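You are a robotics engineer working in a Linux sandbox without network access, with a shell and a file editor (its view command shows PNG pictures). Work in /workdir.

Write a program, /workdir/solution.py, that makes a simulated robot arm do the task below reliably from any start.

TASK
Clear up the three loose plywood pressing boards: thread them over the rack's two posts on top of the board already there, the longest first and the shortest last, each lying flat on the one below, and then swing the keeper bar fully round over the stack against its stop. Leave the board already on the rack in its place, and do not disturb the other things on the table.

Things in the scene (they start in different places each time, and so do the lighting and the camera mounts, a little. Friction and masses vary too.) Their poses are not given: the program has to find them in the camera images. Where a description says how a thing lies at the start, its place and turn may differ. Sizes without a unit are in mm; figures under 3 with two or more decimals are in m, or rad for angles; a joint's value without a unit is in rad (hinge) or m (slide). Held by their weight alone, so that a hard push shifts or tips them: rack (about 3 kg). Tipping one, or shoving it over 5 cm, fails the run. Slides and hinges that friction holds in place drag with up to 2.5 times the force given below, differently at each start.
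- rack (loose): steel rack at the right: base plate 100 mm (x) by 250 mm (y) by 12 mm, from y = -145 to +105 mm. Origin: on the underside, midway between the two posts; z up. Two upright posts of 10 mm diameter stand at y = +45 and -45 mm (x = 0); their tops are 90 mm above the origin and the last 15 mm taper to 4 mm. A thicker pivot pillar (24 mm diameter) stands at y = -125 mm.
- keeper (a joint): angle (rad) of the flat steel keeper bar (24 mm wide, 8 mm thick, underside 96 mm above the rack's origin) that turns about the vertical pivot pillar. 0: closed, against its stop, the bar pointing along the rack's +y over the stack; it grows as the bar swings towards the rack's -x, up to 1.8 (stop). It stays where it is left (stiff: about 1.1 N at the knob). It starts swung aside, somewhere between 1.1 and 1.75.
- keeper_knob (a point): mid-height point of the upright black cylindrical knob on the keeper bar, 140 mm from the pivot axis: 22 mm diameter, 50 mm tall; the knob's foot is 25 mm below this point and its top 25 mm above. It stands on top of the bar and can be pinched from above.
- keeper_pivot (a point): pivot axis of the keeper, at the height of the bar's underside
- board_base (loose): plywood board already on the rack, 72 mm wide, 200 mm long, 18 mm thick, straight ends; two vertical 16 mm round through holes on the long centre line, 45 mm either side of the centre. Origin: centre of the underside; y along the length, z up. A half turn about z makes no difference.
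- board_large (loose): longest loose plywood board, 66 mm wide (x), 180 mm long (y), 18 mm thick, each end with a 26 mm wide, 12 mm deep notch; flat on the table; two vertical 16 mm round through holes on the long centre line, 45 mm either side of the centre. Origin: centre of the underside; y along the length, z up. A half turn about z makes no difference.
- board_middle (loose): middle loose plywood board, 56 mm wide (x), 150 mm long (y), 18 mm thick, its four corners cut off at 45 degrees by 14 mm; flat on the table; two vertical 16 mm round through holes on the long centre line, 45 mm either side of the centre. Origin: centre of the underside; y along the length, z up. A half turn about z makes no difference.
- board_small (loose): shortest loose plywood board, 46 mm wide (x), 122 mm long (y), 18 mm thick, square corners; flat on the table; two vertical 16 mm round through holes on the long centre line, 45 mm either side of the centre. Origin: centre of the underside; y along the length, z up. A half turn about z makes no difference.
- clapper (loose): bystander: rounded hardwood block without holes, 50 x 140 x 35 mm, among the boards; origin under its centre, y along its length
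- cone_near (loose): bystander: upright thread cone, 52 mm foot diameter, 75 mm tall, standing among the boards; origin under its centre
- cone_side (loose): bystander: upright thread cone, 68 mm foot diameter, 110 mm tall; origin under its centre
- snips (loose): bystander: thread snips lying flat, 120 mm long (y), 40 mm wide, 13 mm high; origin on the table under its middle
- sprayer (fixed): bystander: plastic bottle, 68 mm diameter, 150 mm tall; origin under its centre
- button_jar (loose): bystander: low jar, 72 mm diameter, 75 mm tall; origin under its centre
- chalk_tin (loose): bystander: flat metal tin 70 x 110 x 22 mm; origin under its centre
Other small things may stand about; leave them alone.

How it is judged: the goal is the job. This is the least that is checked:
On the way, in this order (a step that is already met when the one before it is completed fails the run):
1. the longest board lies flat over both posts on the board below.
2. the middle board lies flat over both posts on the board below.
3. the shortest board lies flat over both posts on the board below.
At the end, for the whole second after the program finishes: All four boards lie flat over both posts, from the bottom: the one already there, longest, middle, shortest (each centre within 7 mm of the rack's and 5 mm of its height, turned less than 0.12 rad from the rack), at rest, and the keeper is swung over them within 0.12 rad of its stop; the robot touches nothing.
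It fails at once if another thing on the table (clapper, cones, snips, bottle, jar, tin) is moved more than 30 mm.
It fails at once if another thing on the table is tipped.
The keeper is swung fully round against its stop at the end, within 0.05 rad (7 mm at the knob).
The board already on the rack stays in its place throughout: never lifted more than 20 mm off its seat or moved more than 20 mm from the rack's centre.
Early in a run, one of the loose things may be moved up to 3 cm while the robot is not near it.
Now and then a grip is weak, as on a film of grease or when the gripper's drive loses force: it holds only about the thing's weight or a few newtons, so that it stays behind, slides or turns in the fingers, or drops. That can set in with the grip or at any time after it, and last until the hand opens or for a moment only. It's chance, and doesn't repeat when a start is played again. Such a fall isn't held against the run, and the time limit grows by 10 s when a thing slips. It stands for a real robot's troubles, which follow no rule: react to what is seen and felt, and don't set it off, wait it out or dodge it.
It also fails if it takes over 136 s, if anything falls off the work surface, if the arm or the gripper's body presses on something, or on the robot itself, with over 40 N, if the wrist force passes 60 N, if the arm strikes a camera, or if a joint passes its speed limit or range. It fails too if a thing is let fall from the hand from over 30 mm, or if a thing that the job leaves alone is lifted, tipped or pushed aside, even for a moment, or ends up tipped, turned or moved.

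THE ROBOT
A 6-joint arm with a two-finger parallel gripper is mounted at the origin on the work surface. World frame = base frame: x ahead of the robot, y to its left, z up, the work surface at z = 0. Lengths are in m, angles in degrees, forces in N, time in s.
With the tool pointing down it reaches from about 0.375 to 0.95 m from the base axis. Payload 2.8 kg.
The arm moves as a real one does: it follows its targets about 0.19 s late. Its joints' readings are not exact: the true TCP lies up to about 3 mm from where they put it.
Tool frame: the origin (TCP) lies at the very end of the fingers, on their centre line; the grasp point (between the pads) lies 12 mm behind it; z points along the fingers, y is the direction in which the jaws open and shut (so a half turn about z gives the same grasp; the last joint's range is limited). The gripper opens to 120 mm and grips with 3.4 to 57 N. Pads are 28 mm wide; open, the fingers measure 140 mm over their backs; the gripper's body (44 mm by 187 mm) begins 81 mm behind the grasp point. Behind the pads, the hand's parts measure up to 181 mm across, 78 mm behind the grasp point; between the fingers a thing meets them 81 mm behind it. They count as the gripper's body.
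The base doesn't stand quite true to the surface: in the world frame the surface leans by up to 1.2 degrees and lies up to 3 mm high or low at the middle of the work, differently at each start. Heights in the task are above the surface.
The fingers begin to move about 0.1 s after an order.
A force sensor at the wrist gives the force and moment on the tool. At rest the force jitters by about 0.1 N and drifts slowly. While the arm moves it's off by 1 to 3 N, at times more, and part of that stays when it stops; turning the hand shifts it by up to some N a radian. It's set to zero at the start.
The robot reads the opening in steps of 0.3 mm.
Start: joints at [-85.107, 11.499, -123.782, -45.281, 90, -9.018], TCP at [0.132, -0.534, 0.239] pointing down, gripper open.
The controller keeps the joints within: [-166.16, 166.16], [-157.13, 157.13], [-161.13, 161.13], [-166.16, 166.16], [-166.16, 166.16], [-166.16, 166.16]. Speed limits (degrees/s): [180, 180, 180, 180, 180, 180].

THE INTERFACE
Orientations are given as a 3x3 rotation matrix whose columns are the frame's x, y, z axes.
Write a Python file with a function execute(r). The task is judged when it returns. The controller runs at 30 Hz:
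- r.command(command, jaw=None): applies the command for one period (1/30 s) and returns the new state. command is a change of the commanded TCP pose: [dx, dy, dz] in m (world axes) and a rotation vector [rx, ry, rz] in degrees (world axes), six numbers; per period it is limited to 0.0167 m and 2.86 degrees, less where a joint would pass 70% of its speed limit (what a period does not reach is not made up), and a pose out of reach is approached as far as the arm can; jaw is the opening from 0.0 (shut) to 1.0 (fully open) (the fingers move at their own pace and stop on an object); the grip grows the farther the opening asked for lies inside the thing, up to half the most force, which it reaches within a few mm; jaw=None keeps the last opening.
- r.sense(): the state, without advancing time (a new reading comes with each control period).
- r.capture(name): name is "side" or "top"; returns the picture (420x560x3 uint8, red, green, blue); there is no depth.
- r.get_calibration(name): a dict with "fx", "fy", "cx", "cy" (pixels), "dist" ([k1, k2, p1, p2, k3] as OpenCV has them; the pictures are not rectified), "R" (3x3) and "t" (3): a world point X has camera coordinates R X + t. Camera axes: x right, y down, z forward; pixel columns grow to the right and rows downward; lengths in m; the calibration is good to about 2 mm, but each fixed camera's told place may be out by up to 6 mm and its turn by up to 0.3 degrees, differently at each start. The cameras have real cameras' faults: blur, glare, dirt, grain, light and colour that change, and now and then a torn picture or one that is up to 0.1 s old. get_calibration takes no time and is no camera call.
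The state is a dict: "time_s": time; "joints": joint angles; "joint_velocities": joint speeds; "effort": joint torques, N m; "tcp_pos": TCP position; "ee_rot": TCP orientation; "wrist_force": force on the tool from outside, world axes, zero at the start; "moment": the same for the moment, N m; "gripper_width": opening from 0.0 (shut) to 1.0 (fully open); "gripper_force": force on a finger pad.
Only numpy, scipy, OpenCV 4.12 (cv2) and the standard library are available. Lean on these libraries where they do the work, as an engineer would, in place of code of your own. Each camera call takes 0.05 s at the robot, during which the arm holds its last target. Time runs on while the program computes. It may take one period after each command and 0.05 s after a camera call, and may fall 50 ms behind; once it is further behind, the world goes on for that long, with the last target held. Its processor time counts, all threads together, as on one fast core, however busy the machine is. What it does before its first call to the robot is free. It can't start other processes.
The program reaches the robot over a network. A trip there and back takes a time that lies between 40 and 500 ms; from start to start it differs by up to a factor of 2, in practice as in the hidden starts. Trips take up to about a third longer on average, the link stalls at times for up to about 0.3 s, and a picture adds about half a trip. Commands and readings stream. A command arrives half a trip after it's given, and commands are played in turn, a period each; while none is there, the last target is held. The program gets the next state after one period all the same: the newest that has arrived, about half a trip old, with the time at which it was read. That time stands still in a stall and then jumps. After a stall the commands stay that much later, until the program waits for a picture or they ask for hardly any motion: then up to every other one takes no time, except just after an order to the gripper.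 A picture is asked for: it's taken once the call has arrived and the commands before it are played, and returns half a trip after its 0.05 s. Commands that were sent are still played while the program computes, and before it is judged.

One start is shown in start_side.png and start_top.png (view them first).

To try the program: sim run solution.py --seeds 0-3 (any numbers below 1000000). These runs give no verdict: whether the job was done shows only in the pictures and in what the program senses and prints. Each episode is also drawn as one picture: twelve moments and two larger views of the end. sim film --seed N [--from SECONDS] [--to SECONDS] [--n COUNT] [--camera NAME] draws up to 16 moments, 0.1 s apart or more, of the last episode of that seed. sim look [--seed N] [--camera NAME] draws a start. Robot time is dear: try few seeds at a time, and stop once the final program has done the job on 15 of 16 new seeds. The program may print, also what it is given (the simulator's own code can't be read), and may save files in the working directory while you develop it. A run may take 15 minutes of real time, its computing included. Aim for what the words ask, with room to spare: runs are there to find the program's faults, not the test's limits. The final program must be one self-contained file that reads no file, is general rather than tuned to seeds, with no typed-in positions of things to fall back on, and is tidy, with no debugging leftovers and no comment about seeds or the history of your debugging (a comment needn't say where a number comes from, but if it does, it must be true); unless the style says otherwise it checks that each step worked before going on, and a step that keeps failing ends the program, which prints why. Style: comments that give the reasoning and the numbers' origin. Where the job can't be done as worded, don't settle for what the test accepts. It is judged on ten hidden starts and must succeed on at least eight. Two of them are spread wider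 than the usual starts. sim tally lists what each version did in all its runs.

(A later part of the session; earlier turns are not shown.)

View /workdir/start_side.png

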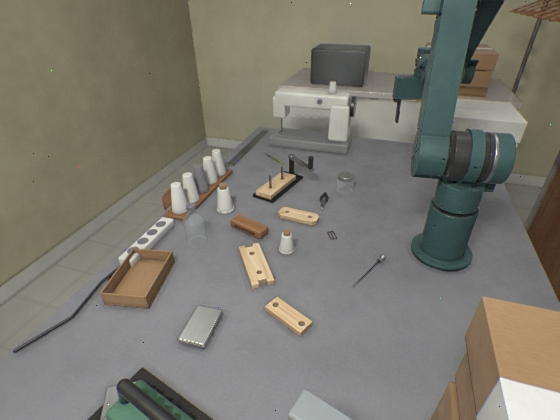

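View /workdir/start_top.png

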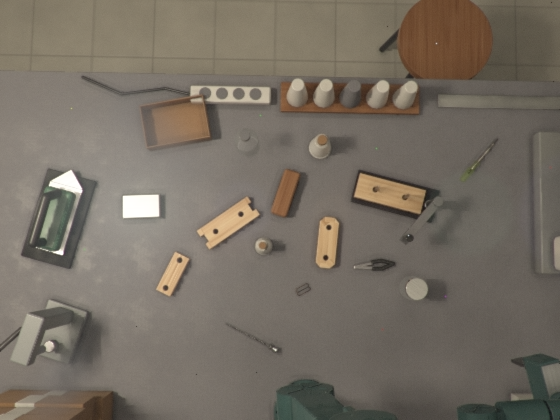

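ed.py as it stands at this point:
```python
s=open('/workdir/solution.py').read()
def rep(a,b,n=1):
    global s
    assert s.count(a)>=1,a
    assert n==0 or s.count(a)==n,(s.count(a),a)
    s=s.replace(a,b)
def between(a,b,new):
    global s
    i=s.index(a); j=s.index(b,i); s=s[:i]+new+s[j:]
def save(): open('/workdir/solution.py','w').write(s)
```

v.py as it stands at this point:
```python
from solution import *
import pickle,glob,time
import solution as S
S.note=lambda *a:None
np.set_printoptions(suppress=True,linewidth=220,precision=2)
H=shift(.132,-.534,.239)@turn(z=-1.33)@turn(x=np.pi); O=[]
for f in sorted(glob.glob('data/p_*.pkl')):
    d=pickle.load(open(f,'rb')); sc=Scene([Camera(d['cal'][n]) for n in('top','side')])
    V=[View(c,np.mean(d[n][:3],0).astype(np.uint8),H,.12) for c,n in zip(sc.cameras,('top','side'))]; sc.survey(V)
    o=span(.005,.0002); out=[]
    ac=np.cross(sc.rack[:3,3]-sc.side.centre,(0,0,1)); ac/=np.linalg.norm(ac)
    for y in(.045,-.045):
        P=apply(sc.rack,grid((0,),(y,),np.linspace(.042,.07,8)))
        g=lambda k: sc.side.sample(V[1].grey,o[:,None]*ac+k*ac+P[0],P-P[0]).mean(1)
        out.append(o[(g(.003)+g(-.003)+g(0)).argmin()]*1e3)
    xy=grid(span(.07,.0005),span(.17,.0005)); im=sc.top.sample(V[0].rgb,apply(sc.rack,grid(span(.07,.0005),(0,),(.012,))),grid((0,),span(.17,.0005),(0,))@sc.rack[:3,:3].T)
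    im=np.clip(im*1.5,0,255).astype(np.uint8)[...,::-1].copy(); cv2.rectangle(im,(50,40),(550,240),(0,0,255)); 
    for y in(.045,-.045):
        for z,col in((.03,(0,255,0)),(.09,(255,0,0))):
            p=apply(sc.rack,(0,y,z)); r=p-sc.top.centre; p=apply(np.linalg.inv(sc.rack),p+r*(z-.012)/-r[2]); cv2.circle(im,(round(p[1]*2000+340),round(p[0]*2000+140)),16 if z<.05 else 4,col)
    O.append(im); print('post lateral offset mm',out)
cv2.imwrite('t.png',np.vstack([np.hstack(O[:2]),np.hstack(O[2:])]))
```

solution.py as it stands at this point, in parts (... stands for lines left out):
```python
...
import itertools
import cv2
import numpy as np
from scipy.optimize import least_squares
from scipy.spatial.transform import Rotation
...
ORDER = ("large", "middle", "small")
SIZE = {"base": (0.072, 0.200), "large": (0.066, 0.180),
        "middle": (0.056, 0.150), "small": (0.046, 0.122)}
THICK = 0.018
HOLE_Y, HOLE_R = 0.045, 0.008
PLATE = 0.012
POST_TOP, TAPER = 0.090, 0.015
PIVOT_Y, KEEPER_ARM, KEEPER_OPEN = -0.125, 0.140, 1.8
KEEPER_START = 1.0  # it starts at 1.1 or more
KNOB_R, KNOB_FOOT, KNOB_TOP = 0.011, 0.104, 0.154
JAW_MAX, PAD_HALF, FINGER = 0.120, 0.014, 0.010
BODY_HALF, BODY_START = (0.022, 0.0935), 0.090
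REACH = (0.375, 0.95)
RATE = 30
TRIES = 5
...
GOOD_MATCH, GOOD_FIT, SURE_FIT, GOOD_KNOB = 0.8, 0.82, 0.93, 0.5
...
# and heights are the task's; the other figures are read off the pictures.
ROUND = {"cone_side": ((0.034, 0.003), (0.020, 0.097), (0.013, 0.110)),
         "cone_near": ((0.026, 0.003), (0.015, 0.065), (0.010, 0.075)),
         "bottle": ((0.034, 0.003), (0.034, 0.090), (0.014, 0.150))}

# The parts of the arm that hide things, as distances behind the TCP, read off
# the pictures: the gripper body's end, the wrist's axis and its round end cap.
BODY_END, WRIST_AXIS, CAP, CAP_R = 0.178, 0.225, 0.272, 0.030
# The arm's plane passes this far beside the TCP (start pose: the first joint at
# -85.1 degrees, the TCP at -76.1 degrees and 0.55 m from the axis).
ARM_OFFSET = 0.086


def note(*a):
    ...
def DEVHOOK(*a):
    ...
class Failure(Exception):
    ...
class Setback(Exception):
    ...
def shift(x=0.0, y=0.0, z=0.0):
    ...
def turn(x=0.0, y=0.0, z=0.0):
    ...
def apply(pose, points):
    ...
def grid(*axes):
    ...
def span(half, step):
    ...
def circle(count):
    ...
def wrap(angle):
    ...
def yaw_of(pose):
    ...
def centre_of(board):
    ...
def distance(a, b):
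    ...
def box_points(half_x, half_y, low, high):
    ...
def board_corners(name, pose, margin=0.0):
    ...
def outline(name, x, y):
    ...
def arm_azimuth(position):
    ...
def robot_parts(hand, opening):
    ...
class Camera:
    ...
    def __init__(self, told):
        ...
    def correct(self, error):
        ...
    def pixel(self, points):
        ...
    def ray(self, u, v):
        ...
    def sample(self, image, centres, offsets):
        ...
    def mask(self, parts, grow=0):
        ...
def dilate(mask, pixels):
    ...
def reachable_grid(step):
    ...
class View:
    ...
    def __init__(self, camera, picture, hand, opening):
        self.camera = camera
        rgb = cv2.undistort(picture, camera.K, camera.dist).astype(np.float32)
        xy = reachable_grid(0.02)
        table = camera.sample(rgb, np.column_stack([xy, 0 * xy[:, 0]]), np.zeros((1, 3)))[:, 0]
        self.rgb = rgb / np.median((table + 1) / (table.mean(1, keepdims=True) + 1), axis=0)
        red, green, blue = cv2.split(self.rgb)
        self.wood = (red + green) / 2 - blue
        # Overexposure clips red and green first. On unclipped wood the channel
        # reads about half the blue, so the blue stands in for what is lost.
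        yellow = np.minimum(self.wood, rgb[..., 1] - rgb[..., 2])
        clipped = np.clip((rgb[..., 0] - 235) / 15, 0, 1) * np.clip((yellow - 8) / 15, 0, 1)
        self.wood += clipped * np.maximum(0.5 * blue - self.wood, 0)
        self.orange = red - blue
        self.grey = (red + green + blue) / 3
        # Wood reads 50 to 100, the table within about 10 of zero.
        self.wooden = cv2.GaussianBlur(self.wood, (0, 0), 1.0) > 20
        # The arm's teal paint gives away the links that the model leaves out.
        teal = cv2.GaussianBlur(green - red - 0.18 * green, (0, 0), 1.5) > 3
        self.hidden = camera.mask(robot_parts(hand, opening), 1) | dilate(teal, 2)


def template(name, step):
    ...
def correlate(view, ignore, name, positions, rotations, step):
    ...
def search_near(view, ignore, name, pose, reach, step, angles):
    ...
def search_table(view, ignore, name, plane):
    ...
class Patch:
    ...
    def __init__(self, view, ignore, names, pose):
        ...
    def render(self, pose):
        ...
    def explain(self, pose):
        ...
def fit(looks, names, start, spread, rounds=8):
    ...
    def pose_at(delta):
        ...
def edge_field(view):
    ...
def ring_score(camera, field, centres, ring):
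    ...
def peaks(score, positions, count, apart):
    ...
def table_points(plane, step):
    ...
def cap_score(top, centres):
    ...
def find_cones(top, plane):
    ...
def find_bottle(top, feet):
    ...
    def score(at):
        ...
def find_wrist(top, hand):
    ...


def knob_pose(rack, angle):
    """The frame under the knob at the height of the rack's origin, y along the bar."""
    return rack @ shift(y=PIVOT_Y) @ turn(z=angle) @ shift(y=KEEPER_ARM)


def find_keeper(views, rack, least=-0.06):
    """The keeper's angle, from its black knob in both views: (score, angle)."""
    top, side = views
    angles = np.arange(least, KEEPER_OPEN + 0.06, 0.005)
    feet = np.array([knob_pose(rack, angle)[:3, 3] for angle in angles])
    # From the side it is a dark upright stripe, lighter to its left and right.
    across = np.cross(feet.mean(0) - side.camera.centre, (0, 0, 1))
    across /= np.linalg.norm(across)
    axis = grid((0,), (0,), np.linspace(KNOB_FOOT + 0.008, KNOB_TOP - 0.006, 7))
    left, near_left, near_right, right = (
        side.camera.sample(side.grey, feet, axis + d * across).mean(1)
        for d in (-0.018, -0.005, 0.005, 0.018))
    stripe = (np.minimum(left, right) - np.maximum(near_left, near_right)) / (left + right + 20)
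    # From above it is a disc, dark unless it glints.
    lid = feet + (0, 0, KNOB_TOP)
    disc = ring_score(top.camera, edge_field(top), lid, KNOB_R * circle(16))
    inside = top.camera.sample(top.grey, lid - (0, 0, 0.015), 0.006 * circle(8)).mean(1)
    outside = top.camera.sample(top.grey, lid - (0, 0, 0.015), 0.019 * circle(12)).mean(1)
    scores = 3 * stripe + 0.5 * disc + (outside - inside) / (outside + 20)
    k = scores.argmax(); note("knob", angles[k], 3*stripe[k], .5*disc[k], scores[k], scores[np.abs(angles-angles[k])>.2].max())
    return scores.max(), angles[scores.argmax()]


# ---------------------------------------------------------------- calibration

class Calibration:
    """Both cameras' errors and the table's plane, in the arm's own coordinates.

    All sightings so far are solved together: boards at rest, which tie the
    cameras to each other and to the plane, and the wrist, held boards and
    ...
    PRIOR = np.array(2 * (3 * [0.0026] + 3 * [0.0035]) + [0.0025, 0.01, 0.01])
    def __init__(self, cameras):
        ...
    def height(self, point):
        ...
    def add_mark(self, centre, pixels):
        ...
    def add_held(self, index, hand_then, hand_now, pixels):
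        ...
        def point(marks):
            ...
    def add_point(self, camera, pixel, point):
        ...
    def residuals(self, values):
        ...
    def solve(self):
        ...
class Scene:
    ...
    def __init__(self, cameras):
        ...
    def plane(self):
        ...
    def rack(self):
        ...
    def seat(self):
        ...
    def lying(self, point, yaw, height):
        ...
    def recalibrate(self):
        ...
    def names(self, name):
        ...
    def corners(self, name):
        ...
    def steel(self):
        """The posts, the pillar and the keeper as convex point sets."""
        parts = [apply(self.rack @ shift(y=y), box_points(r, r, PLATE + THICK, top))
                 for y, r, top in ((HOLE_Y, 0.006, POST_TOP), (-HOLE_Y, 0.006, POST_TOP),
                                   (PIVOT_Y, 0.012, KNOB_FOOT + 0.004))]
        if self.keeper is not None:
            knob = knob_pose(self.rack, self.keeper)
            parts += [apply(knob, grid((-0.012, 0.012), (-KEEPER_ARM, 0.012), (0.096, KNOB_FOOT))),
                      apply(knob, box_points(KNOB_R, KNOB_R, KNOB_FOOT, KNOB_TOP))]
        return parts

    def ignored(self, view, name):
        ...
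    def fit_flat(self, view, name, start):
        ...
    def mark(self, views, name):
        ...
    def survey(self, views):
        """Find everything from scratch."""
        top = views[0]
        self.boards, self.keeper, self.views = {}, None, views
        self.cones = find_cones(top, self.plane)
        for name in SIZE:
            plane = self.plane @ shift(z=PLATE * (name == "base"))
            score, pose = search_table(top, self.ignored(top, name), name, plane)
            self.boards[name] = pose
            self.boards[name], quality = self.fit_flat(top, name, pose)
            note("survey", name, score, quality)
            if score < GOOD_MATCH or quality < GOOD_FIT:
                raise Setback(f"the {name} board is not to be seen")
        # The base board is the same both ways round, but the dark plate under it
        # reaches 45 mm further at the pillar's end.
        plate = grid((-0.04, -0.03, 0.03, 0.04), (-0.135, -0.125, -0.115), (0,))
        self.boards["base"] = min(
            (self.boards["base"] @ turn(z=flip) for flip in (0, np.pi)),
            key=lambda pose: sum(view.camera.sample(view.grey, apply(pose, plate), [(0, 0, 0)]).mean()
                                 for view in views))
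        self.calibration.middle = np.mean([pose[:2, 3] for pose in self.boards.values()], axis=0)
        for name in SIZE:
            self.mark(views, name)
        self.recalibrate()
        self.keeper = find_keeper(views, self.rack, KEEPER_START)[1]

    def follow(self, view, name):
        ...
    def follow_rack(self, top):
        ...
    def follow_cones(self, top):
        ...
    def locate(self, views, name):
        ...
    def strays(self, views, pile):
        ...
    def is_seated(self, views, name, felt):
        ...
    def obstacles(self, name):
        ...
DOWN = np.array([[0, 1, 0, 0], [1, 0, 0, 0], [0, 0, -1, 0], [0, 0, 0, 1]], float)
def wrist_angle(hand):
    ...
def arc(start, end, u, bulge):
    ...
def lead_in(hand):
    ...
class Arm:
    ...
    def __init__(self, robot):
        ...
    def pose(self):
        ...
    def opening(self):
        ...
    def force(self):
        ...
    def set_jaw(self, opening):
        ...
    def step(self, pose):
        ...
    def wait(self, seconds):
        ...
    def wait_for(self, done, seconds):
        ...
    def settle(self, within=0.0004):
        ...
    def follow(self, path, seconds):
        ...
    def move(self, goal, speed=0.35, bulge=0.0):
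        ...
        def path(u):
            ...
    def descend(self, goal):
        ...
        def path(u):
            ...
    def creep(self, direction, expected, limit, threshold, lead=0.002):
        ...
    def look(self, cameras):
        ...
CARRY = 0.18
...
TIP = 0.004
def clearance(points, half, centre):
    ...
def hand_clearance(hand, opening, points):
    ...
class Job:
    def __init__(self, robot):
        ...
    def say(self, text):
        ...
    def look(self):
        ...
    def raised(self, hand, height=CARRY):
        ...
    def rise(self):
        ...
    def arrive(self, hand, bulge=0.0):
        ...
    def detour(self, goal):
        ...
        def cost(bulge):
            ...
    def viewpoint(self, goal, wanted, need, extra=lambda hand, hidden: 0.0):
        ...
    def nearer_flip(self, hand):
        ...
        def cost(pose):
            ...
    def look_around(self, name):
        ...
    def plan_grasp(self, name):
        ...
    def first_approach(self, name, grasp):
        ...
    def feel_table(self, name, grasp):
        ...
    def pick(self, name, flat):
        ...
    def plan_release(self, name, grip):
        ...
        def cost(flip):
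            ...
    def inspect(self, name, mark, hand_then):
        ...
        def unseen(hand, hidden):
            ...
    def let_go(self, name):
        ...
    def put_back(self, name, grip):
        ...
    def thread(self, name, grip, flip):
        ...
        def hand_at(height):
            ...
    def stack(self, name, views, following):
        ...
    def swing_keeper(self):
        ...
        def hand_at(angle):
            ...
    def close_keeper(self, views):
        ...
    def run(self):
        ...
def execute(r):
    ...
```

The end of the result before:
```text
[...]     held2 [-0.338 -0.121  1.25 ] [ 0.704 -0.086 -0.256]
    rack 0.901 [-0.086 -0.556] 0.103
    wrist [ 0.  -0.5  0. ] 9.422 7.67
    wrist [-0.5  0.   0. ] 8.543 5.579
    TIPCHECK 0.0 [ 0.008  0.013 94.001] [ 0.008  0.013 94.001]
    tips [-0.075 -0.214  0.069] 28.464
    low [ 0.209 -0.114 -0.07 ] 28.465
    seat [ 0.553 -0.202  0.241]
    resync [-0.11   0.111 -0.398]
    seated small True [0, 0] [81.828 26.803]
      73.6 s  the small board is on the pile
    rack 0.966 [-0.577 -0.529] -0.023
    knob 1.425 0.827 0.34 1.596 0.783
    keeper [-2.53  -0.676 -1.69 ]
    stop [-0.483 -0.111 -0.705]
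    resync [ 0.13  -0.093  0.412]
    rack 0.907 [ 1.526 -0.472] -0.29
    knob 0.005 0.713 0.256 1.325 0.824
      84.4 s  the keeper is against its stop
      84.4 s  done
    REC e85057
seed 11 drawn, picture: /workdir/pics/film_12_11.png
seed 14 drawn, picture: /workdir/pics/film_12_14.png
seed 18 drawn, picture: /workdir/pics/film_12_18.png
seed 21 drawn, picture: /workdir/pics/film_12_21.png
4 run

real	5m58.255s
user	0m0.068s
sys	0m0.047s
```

```bash
cd /workdir; cat > v.py <<'E'
import pickle,cv2,numpy as np
R=[]
for t in('27f80c','0c8769'):
    log,pics,cal=pickle.load(open('data/r_%s.pkl'%t,'rb'))
    R.append(np.hstack([cv2.resize(p[1][(130 if p[0]=='top' else 100):(310 if p[0]=='top' else 280),(240 if p[0]=='top' else 200):(480 if p[0]=='top' else 440),::-1],None,fx=2,fy=2,interpolation=cv2.INTER_CUBIC) for p in (pics[0],pics[1],pics[2],pics[-2])]))
cv2.imwrite('t.png',np.vstack(R))
E
python3 v.py; grep "survey\|mark" last.txt | head -24
```

View /workdir/t.png

View /workdir/pics/film_12_21.png

```text
    survey base 0.932 0.944
    survey large 0.925 0.921
    survey middle 0.878 0.861
    survey small 0.941 0.965
    mark base 0.943 [ 0.011 -0.   ]
    mark base 0.948 [12.238 -3.391]
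    mark large 0.921 [-0.007  0.044]
    mark large 0.987 [14.022  0.261]
    mark middle 0.861 [ 0.117 -0.035]
    mark middle 0.937 [13.026  2.674]
    mark small 0.965 [-0.01  -0.021]
    mark small 0.972 [11.607  3.199]
    mark large 0.893 [-0.011 -0.002]
    mark large 0.928 [0.585 2.483]
    mark middle 0.891 [-0.008 -0.026]
    mark middle 0.953 [-0.1   -0.472]
    mark small 0.984 [-0.003  0.   ]
    mark small 0.961 [ 0.721 -1.12 ]
    survey base 0.957 0.995
    survey large 0.962 0.998
    survey middle 0.954 0.998
    survey small 0.963 0.996
    mark base 0.995 [0.01  0.014]
    mark base 0.99 [ 6.36  -6.785]
```

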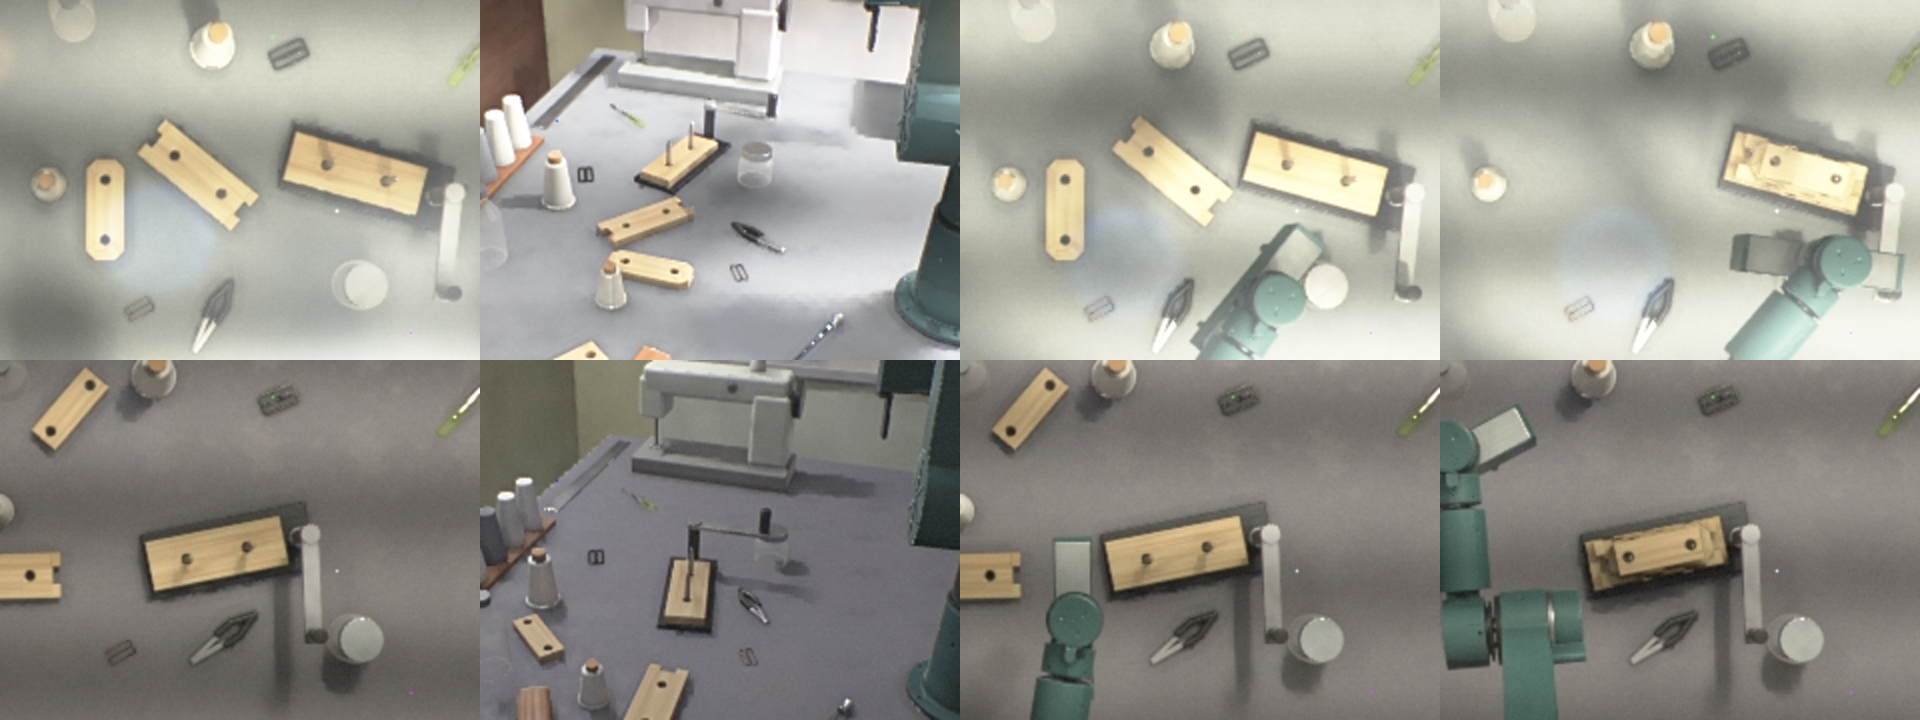

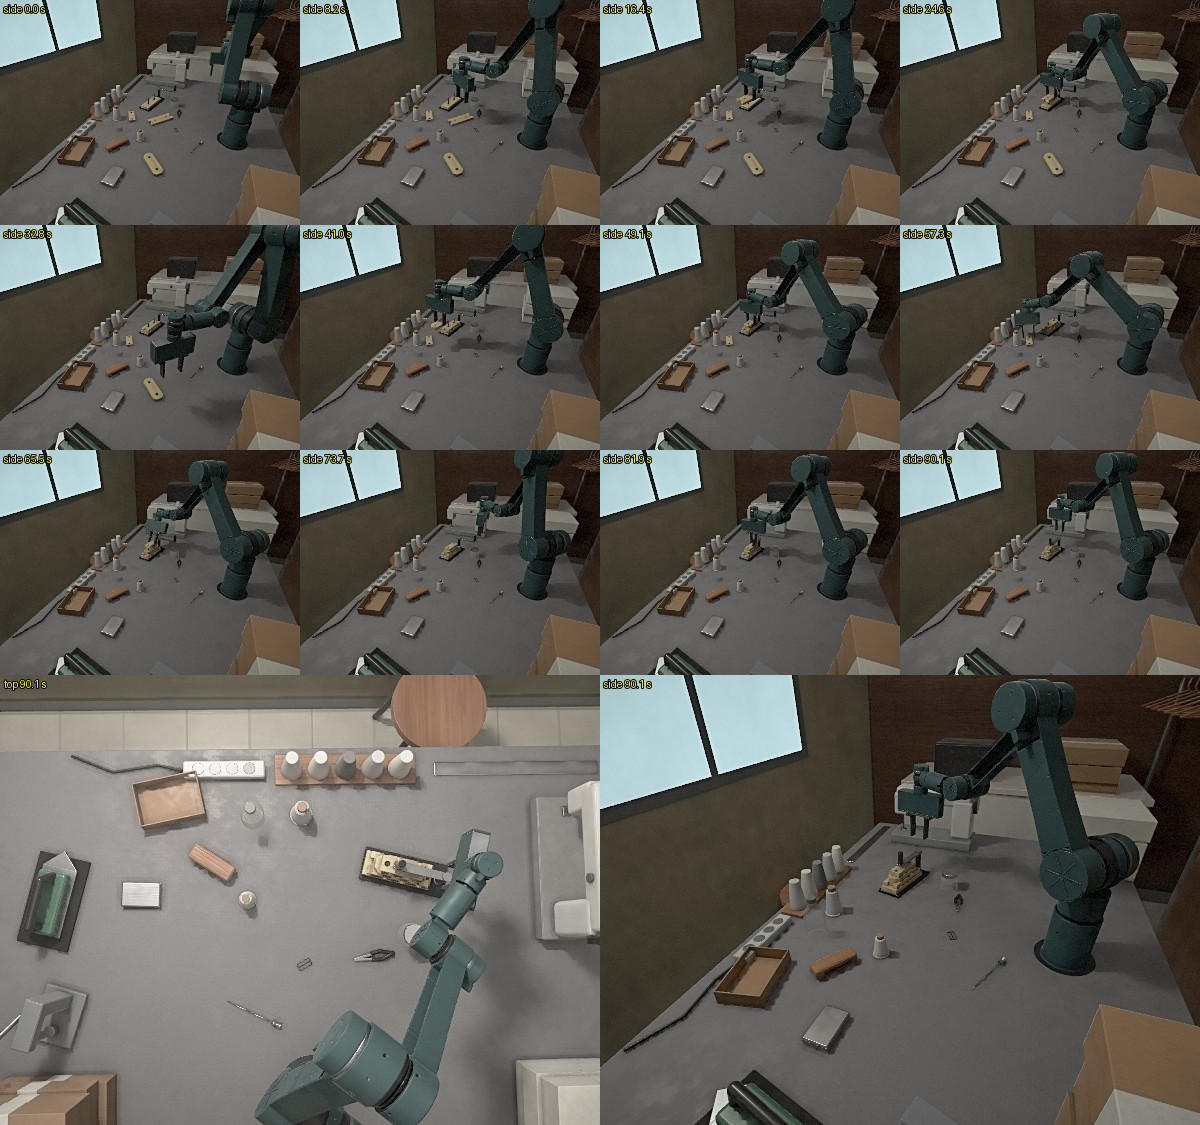

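```bash
cd /workdir; cat > off.py <<'E'
import pickle,glob,numpy as np
import solution as S
from solution import *
np.set_printoptions(suppress=True,linewidth=220,precision=2)
def pose(s):
    H=np.eye(4); H[:3,:3]=s['ee_rot']; H[:3,3]=s['tcp_pos']; return H
def load(t):
    log,pics,cal=pickle.load(open('data/r_%s.pkl'%t,'rb')); sc=Scene([Camera(cal[n]) for n in('top','side')])
    def V(k):
        s=pics[2*k+1][2]; return [View(c,pics[2*k+i][1],pose(s),s['gripper_width']*.12) for i,c in enumerate(sc.cameras)]
    return sc,V,[p[2] for p in pics[1::2]]
def quiet(): S.note=lambda *a:None
E
cat > v.py <<'E'
from off import *
quiet(); obs=[]; T=['655166','27f80c','0c8769','4de231','e85057']
for i,t in enumerate(T):
    sc,V,St=load(t)
    for k,s in enumerate(St[1:],1):
        px=find_wrist(V(k)[0],pose(s))
        if px is not None: obs.append((i,sc.top,pose(s),px))
def res(x):
    r=[]
    for i,c,H,px in obs:
        c.correct(x[3+6*i:9+6*i]); a=arm_azimuth(H[:3,3]); p=apply(H,(0,0,-CAP-x[0]))+apply(turn(z=a),(x[1],x[2],0)); r+=list((c.pixel(p)-px)*2.1)
    return np.r_[r,x[3:]/np.tile([.0026]*3+[.0035]*3,len(T))]
o=least_squares(res,np.zeros(3+6*len(T)),loss='soft_l1',x_scale=.003); print(len(obs),o.x[:3]*1e3,np.sqrt(np.diag(np.linalg.inv(o.jac.T@o.jac)))[:3]*1e3)
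r=res(o.x)[:2*len(obs)].reshape(-1,2)
for ob,e in zip(obs,r): print(ob[0],ob[2][:3,3],ob[2][:2,2],e)
E
OMP_NUM_THREADS=1 python3 v.py
cat > v2.py <<'E'
from off import *
O=[]
for t,k in(('27f80c',0),('27f80c',1),('e85057',0),('e85057',1)):
    sc,V,St=load(t); v=V(k)[0]; raw=(v.rgb[...,0]+v.rgb[...,1])/2-v.rgb[...,2]
    O.append(np.vstack([np.clip(w[140:300,220:460]*1.5+50,0,255).astype(np.uint8) for w in(v.wood,raw)]))
cv2.imwrite('t.png',cv2.resize(np.hstack(O),None,fx=2,fy=2))
E
python3 v2.py
```

View /workdir/t.png

```text
59 [ 8.17 -2.31  2.13] [1.72 1.07 0.96]
0 [ 0.41 -0.07  0.18] [0.01 0.01] [-0.49 -0.08]
0 [0.56 0.05 0.18] [-0.01  0.02] [-0.93 -1.3 ]
0 [ 0.41 -0.03  0.18] [-0.01  0.02] [2.76 0.49]
0 [0.57 0.06 0.18] [-0.01  0.02] [-2.3  -1.22]
0 [0.61 0.05 0.18] [-0.01  0.01] [ 0.68 -0.68]
0 [0.65 0.1  0.18] [-0.01  0.01] [0.04 0.45]
0 [0.65 0.05 0.18] [-0.01  0.01] [0.28 0.37]
0 [0.4  0.1  0.18] [-0.    0.01] [-0.85  2.07]
0 [0.41 0.03 0.18] [-0.    0.01] [1.18 0.32]
0 [ 0.4  -0.21  0.18] [-0.    0.01] [0.97 0.7 ]
0 [ 0.55 -0.28  0.18] [-0.    0.01] [-0.85 -0.74]
1 [ 0.38 -0.17  0.19] [0.01 0.  ] [-4.07 -2.79]
1 [ 0.56 -0.1   0.18] [-0.1  -0.13] [-0.15 -1.  ]
1 [ 0.61 -0.1   0.18] [-0.04 -0.16] [ 0.05 -0.59]
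1 [ 0.55 -0.31  0.1 ] [-0.05 -0.16] [-2.67 -2.69]
1 [ 0.65 -0.1   0.18] [ 0.   -0.01] [-0.02  0.08]
1 [ 0.57 -0.05  0.18] [ 0.   -0.01] [0.94 0.08]
1 [ 0.55 -0.31  0.1 ] [ 0. -0.] [0.18 0.31]
1 [0.61 0.1  0.18] [ 0.   -0.01] [-0.59  0.28]
1 [ 0.61 -0.05  0.18] [ 0.   -0.01] [ 0.9  -0.03]
1 [ 0.55 -0.31  0.1 ] [0.01 0.01] [-0.22 -0.58]
1 [ 0.42 -0.26  0.18] [ 0. -0.] [0.25 1.88]
1 [ 0.42 -0.26  0.18] [ 0.   -0.01] [0.73 1.88]
1 [ 0.42 -0.26  0.18] [ 0.   -0.01] [0.24 1.89]
2 [0.41 0.03 0.18] [0.01 0.  ] [-0.03  1.99]
2 [0.46 0.2  0.18] [ 0.01 -0.01] [0.03 1.42]
2 [0.57 0.05 0.18] [ 0.01 -0.01] [ 0.58 -1.51]
2 [ 0.5  -0.13  0.1 ] [ 0.01 -0.01] [0.99 0.48]
2 [0.25 0.43 0.17] [ 0.01 -0.01] [0.28 0.68]
2 [0.57 0.05 0.18] [ 0.01 -0.01] [ 0.57 -1.51]
2 [ 0.5  -0.12  0.1 ] [ 0.01 -0.02] [0.93 0.02]
2 [0.56 0.14 0.18] [ 0.01 -0.01] [ 0.07 -1.68]
2 [ 0.6  -0.15  0.18] [-0.09  0.44] [-1.59  0.32]
2 [ 0.5  -0.13  0.11] [-0.1   0.46] [-1.14  0.49]
2 [0.6  0.15 0.18] [ 0.01 -0.01] [-3.3  -4.35]
3 [ 0.42 -0.18  0.19] [-0.02 -0.01] [-0.71  0.81]
3 [ 0.48 -0.06  0.18] [-0.01 -0.  ] [1.93 0.26]
3 [0.61 0.   0.18] [-0.02 -0.01] [ 3.13 -0.16]
3 [ 0.62 -0.27  0.1 ] [-0.01 -0.02] [ 0.43 -0.33]
3 [0.32 0.38 0.18] [-0.01 -0.01] [-0.06  2.16]
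3 [ 0.61 -0.    0.18] [-0.01 -0.01] [ 0.16 -1.55]
3 [ 0.63 -0.27  0.1 ] [-0.02 -0.05] [ 0.61 -0.  ]
3 [ 0.52 -0.13  0.18] [-0.01 -0.01] [-1.52  0.49]
3 [ 0.71 -0.3   0.18] [0.1  0.44] [-1.34  0.46]
3 [ 0.62 -0.28  0.11] [0.1  0.44] [-0.28 -0.57]
3 [ 0.4  -0.35  0.19] [-0.01 -0.01] [-0.55 -0.75]
3 [ 0.59 -0.37  0.18] [-0.01 -0.01] [ 0.38 -0.1 ]
4 [ 0.41 -0.07  0.18] [0.02 0.01] [-0.46  1.32]
4 [0.66 0.07 0.18] [0.01 0.  ] [1.06 0.6 ]
4 [ 0.53 -0.    0.18] [0.01 0.  ] [ 0.37 -1.61]
4 [ 0.6  -0.17  0.1 ] [0.02 0.  ] [ 0.26 -0.76]
4 [ 0.41 -0.03  0.18] [ 0.01 -0.  ] [0.76 1.01]
4 [0.61 0.05 0.18] [0.01 0.  ] [ 0.37 -0.12]
4 [ 0.6  -0.17  0.1 ] [0.02 0.  ] [-0.19 -0.78]
4 [0.65 0.1  0.18] [ 0.02 -0.  ] [-1.1  0.1]
4 [0.66 0.   0.18] [ 0.02 -0.  ] [ 0.05 -0.03]
4 [ 0.6  -0.17  0.1 ] [ 0.01 -0.01] [-0.26 -0.81]
4 [ 0.37 -0.19  0.18] [0.02 0.  ] [0.06 1.33]
4 [0.65 0.   0.18] [0.02 0.  ] [-1.39 -0.06]
```

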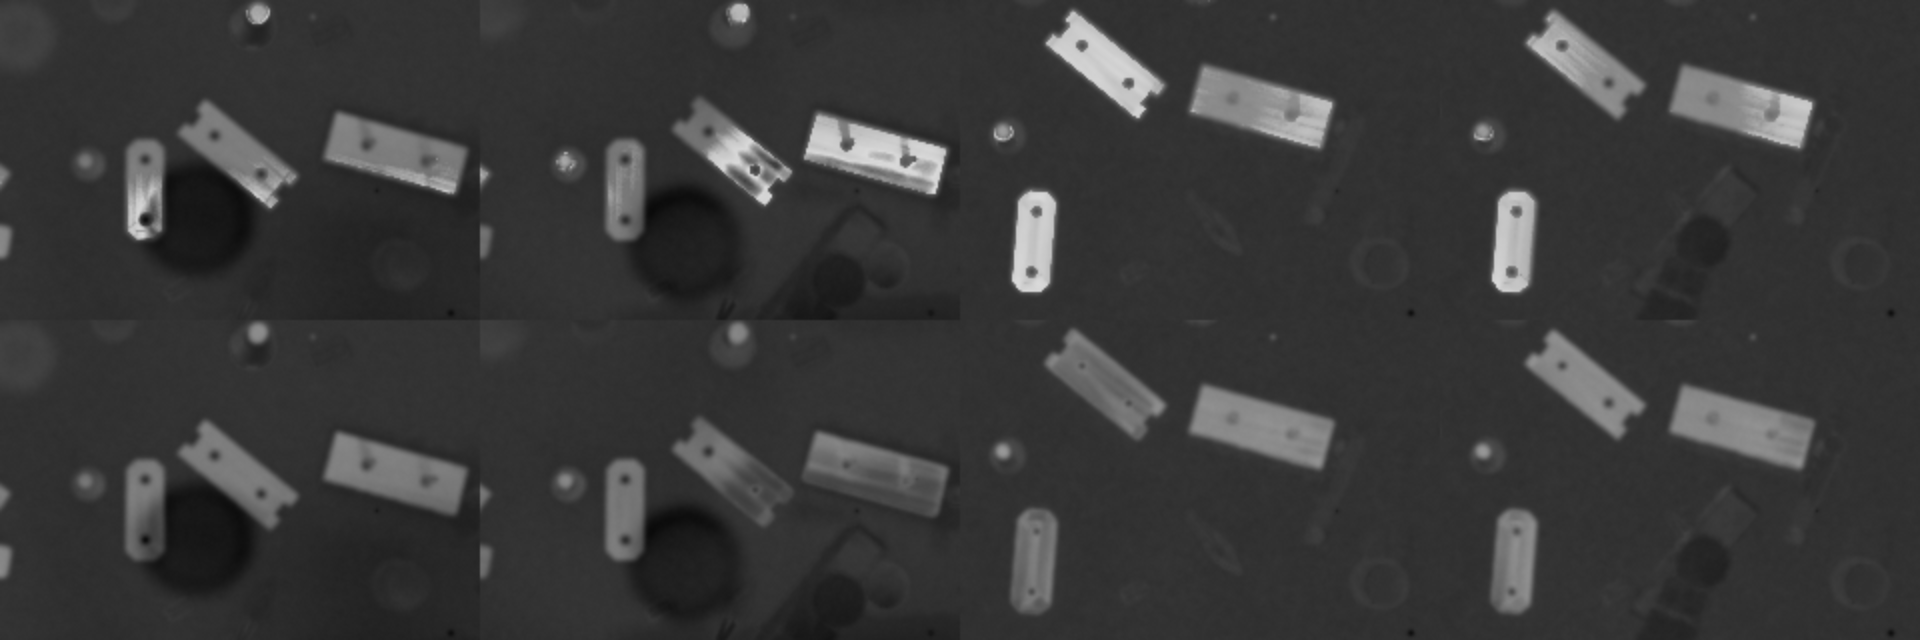

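```bash
cd /workdir; cat > e.py <<'E'
from ed import *
rep("0.178, 0.225, 0.272, 0.030","0.178, 0.228, 0.280, 0.030")
between("        # Overexposure clips","        yellow =","""        # Overexposure clips red and green first and so washes the colour out:
        # what is clipped but still yellowish is raised to wood's usual level.
""")
rep("np.maximum(0.5 * blue - self.wood, 0)","np.maximum(70 - self.wood, 0)")
between("def find_keeper(","# ---------------------------------------------------------------- calibration",'''def find_keeper(views, rack, least):
    """The keeper's angle, no less than least, from its knob and its bar: (score, angle)."""
    top, side = views
    angles = np.arange(least, KEEPER_OPEN + 0.06, 0.005)
    poses = [knob_pose(rack, angle) for angle in angles]
    feet = np.array([pose[:3, 3] for pose in poses])
    # From the side the knob is a dark upright stripe, lighter to its left and right.
    across = np.cross(feet.mean(0) - side.camera.centre, (0, 0, 1))
    across /= np.linalg.norm(across)
    axis = grid((0,), (0,), np.linspace(KNOB_FOOT + 0.008, KNOB_TOP - 0.006, 7))
    left, near_left, near_right, right = (
        side.camera.sample(side.grey, feet, axis + d * across).mean(1)
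        for d in (-0.018, -0.005, 0.005, 0.018))
    stripe = (np.minimum(left, right) - np.maximum(near_left, near_right)) / (left + right + 20)
    # The pillar makes such a stripe too, so the top view has to bear it out:
    # the knob is a disc there, and the bar's two edges run up to it.
    field = edge_field(top)
    disc = ring_score(top.camera, field, feet + (0, 0, KNOB_TOP), KNOB_R * circle(16))
    sides = grid((-0.012, 0.012), np.linspace(-0.12, -0.025, 16), (KNOB_FOOT - 0.002,))
    bar = []
    for pose in poses:
        points = apply(pose, sides)
        along = np.subtract(*top.camera.pixel(points[:2]))
        twice = 2 * np.arctan2(along[1], along[0])
        seen = top.camera.sample(field, points, [(0, 0, 0)])[:, 0]
        bar.append(-seen.mean(0) @ (np.cos(twice), np.sin(twice)))
    scores = 2 * np.maximum(stripe, 0) + disc + bar
    k = scores.argmax(); j = np.where(np.abs(angles-angles[k])>.15, scores, -9).argmax(); note("knob", angles[k], 2*stripe[k], disc[k], bar[k], "=", scores[k], "rival", angles[j], scores[j])
    return scores.max(), angles[scores.argmax()]


''')
between("        # The base board is the same both ways","        self.calibration.middle =","")
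rep('''        self.calibration.middle =''','''        self.calibration.middle =''')
rep('''        self.keeper = find_keeper(views, self.rack, KEEPER_START)[1]
''','''        # The base board is the same both ways round; the keeper tells the rack's ends apart.
        ways = [self.boards["base"] @ turn(z=flip) for flip in (0, np.pi)]
        (score, self.keeper), self.boards["base"] = max(
            ((find_keeper(views, way @ shift(z=-PLATE), KEEPER_START), way) for way in ways),
            key=lambda item: item[0])
        if score < GOOD_KNOB:
            raise Setback("the keeper is not to be seen")
''')
rep('''        parts = [apply(self.rack @ shift(y=y), box_points(r, r, PLATE + THICK, top))
                 for y, r, top in ((HOLE_Y, 0.006, POST_TOP), (-HOLE_Y, 0.006, POST_TOP),
                                   (PIVOT_Y, 0.012, KNOB_FOOT + 0.004))]
        if self.keeper is not None:
            knob = knob_pose(self.rack, self.keeper)
            parts += [apply(knob, grid(''','''        parts = [apply(self.rack @ shift(y=y), box_points(0.006, 0.006, PLATE + THICK, POST_TOP))
                 for y in (HOLE_Y, -HOLE_Y)]
        if self.keeper is not None:
            knob = knob_pose(self.rack, self.keeper)
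            parts += [apply(self.rack @ shift(y=PIVOT_Y), box_points(0.012, 0.012, PLATE, 0.108)),
                      apply(knob, grid(''')
save()
E
python3 e.py; cat > v.py <<'E'
from off import *
note0=S.note
for t in ['655166','27f80c','0c8769','4de231','e85057']:
    sc,V,St=load(t); S.note=lambda *a: note0(*a) if a[0] in('knob','survey') else None
    sc.survey(V(0))
    for k in (-2,-1): find_keeper(V(len(St)+k),sc.rack,-.06)
    if t in('27f80c','e85057'):
        print([round(sc.follow(V(1)[0],n)[1],2) for n in SIZE])
S.note=lambda *a: note0(*a) if a[0] in('knob',) else None
H=shift(.132,-.534,.239)@turn(z=-1.33)@turn(x=np.pi)
for f in sorted(glob.glob('data/p_*.pkl')):
    d=pickle.load(open(f,'rb')); sc=Scene([Camera(d['cal'][n]) for n in('top','side')])
    sc.survey([View(c,d[n][0],H,.12) for c,n in zip(sc.cameras,('top','side'))])
E
OMP_NUM_THREADS=1 python3 v.py
```

```text
survey base 0.954 0.997
survey large 0.947 0.98
survey middle 0.951 0.995
survey small 0.964 0.997
knob 1.275 -0.055 0.44 0.164 = 0.604 rival 1.0 0.23
knob 1.46 0.514 0.715 0.988 = 2.216 rival 1.67 0.482
knob 1.465 0.489 0.245 0.988 = 1.723 rival 0.575 0.6
knob 0.005 0.459 0.702 0.97 = 2.131 rival 0.57 0.846
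survey base 0.955 0.982
survey large 0.952 0.96
survey middle 0.908 0.909
survey small 0.955 0.991
knob 1.52 -0.006 0.23 -0.13 = 0.1 rival 1.195 0.004
knob 1.695 0.307 0.695 0.832 = 1.834 rival 1.54 0.457
knob 1.685 0.286 0.196 0.543 = 1.026 rival 0.48 0.626
knob 1.685 0.28 0.196 0.543 = 1.019 rival 0.48 0.646
[np.float64(0.93), np.float64(0.78), np.float64(0.96), np.float64(0.98)]
survey base 0.957 0.995
survey large 0.962 0.998
survey middle 0.954 0.998
survey small 0.963 0.996
knob 1.395 0.5 0.444 0.983 = 1.927 rival 1.55 0.908
knob 1.27 -0.194 0.092 0.1 = 0.192 rival 1.52 0.15
knob 1.405 0.529 0.473 -0.019 = 0.983 rival 1.695 0.399
knob 1.395 0.521 0.461 0.986 = 1.968 rival 1.55 0.879
survey base 0.935 0.993
survey large 0.96 0.996
survey middle 0.956 0.996
survey small 0.946 0.996
knob 1.68 0.084 0.169 -0.041 = 0.212 rival 1.85 0.142
knob 1.73 0.384 0.474 0.973 = 1.831 rival 1.575 0.815
knob 1.745 0.336 0.475 0.97 = 1.782 rival 1.59 0.967
knob -0.005 0.446 0.639 0.762 = 1.847 rival 0.505 0.757
survey base 0.949 0.989
survey large 0.969 0.987
survey middle 0.973 0.985
survey small 0.959 0.984
knob 1.645 -0.085 0.515 -0.078 = 0.437 rival 1.42 0.149
knob 1.4 0.39 0.689 0.732 = 1.812 rival 1.15 0.378
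knob 1.42 0.544 0.706 0.75 = 2.0 rival 0.555 0.776
knob 0.01 0.455 0.539 0.896 = 1.89 rival 0.54 0.8
[np.float64(0.99), np.float64(0.99), np.float64(0.99), np.float64(0.98)]
knob 1.47 0.226 0.717 0.991 = 1.934 rival 1.29 0.94
knob 1.255 -0.014 0.087 0.102 = 0.189 rival 1.695 0.182
knob 1.01 0.089 -0.043 0.133 = 0.179 rival 1.4 0.171
knob 1.305 0.451 0.758 0.899 = 2.109 rival 1.63 0.469
knob 1.275 -0.057 0.414 0.121 = 0.534 rival 1.0 0.257
knob 1.46 0.517 0.708 0.988 = 2.213 rival 1.64 0.488
knob 1.575 0.325 0.717 0.965 = 2.007 rival 1.73 0.648
knob 1.21 -0.011 0.34 0.014 = 0.354 rival 1.475 0.086
```

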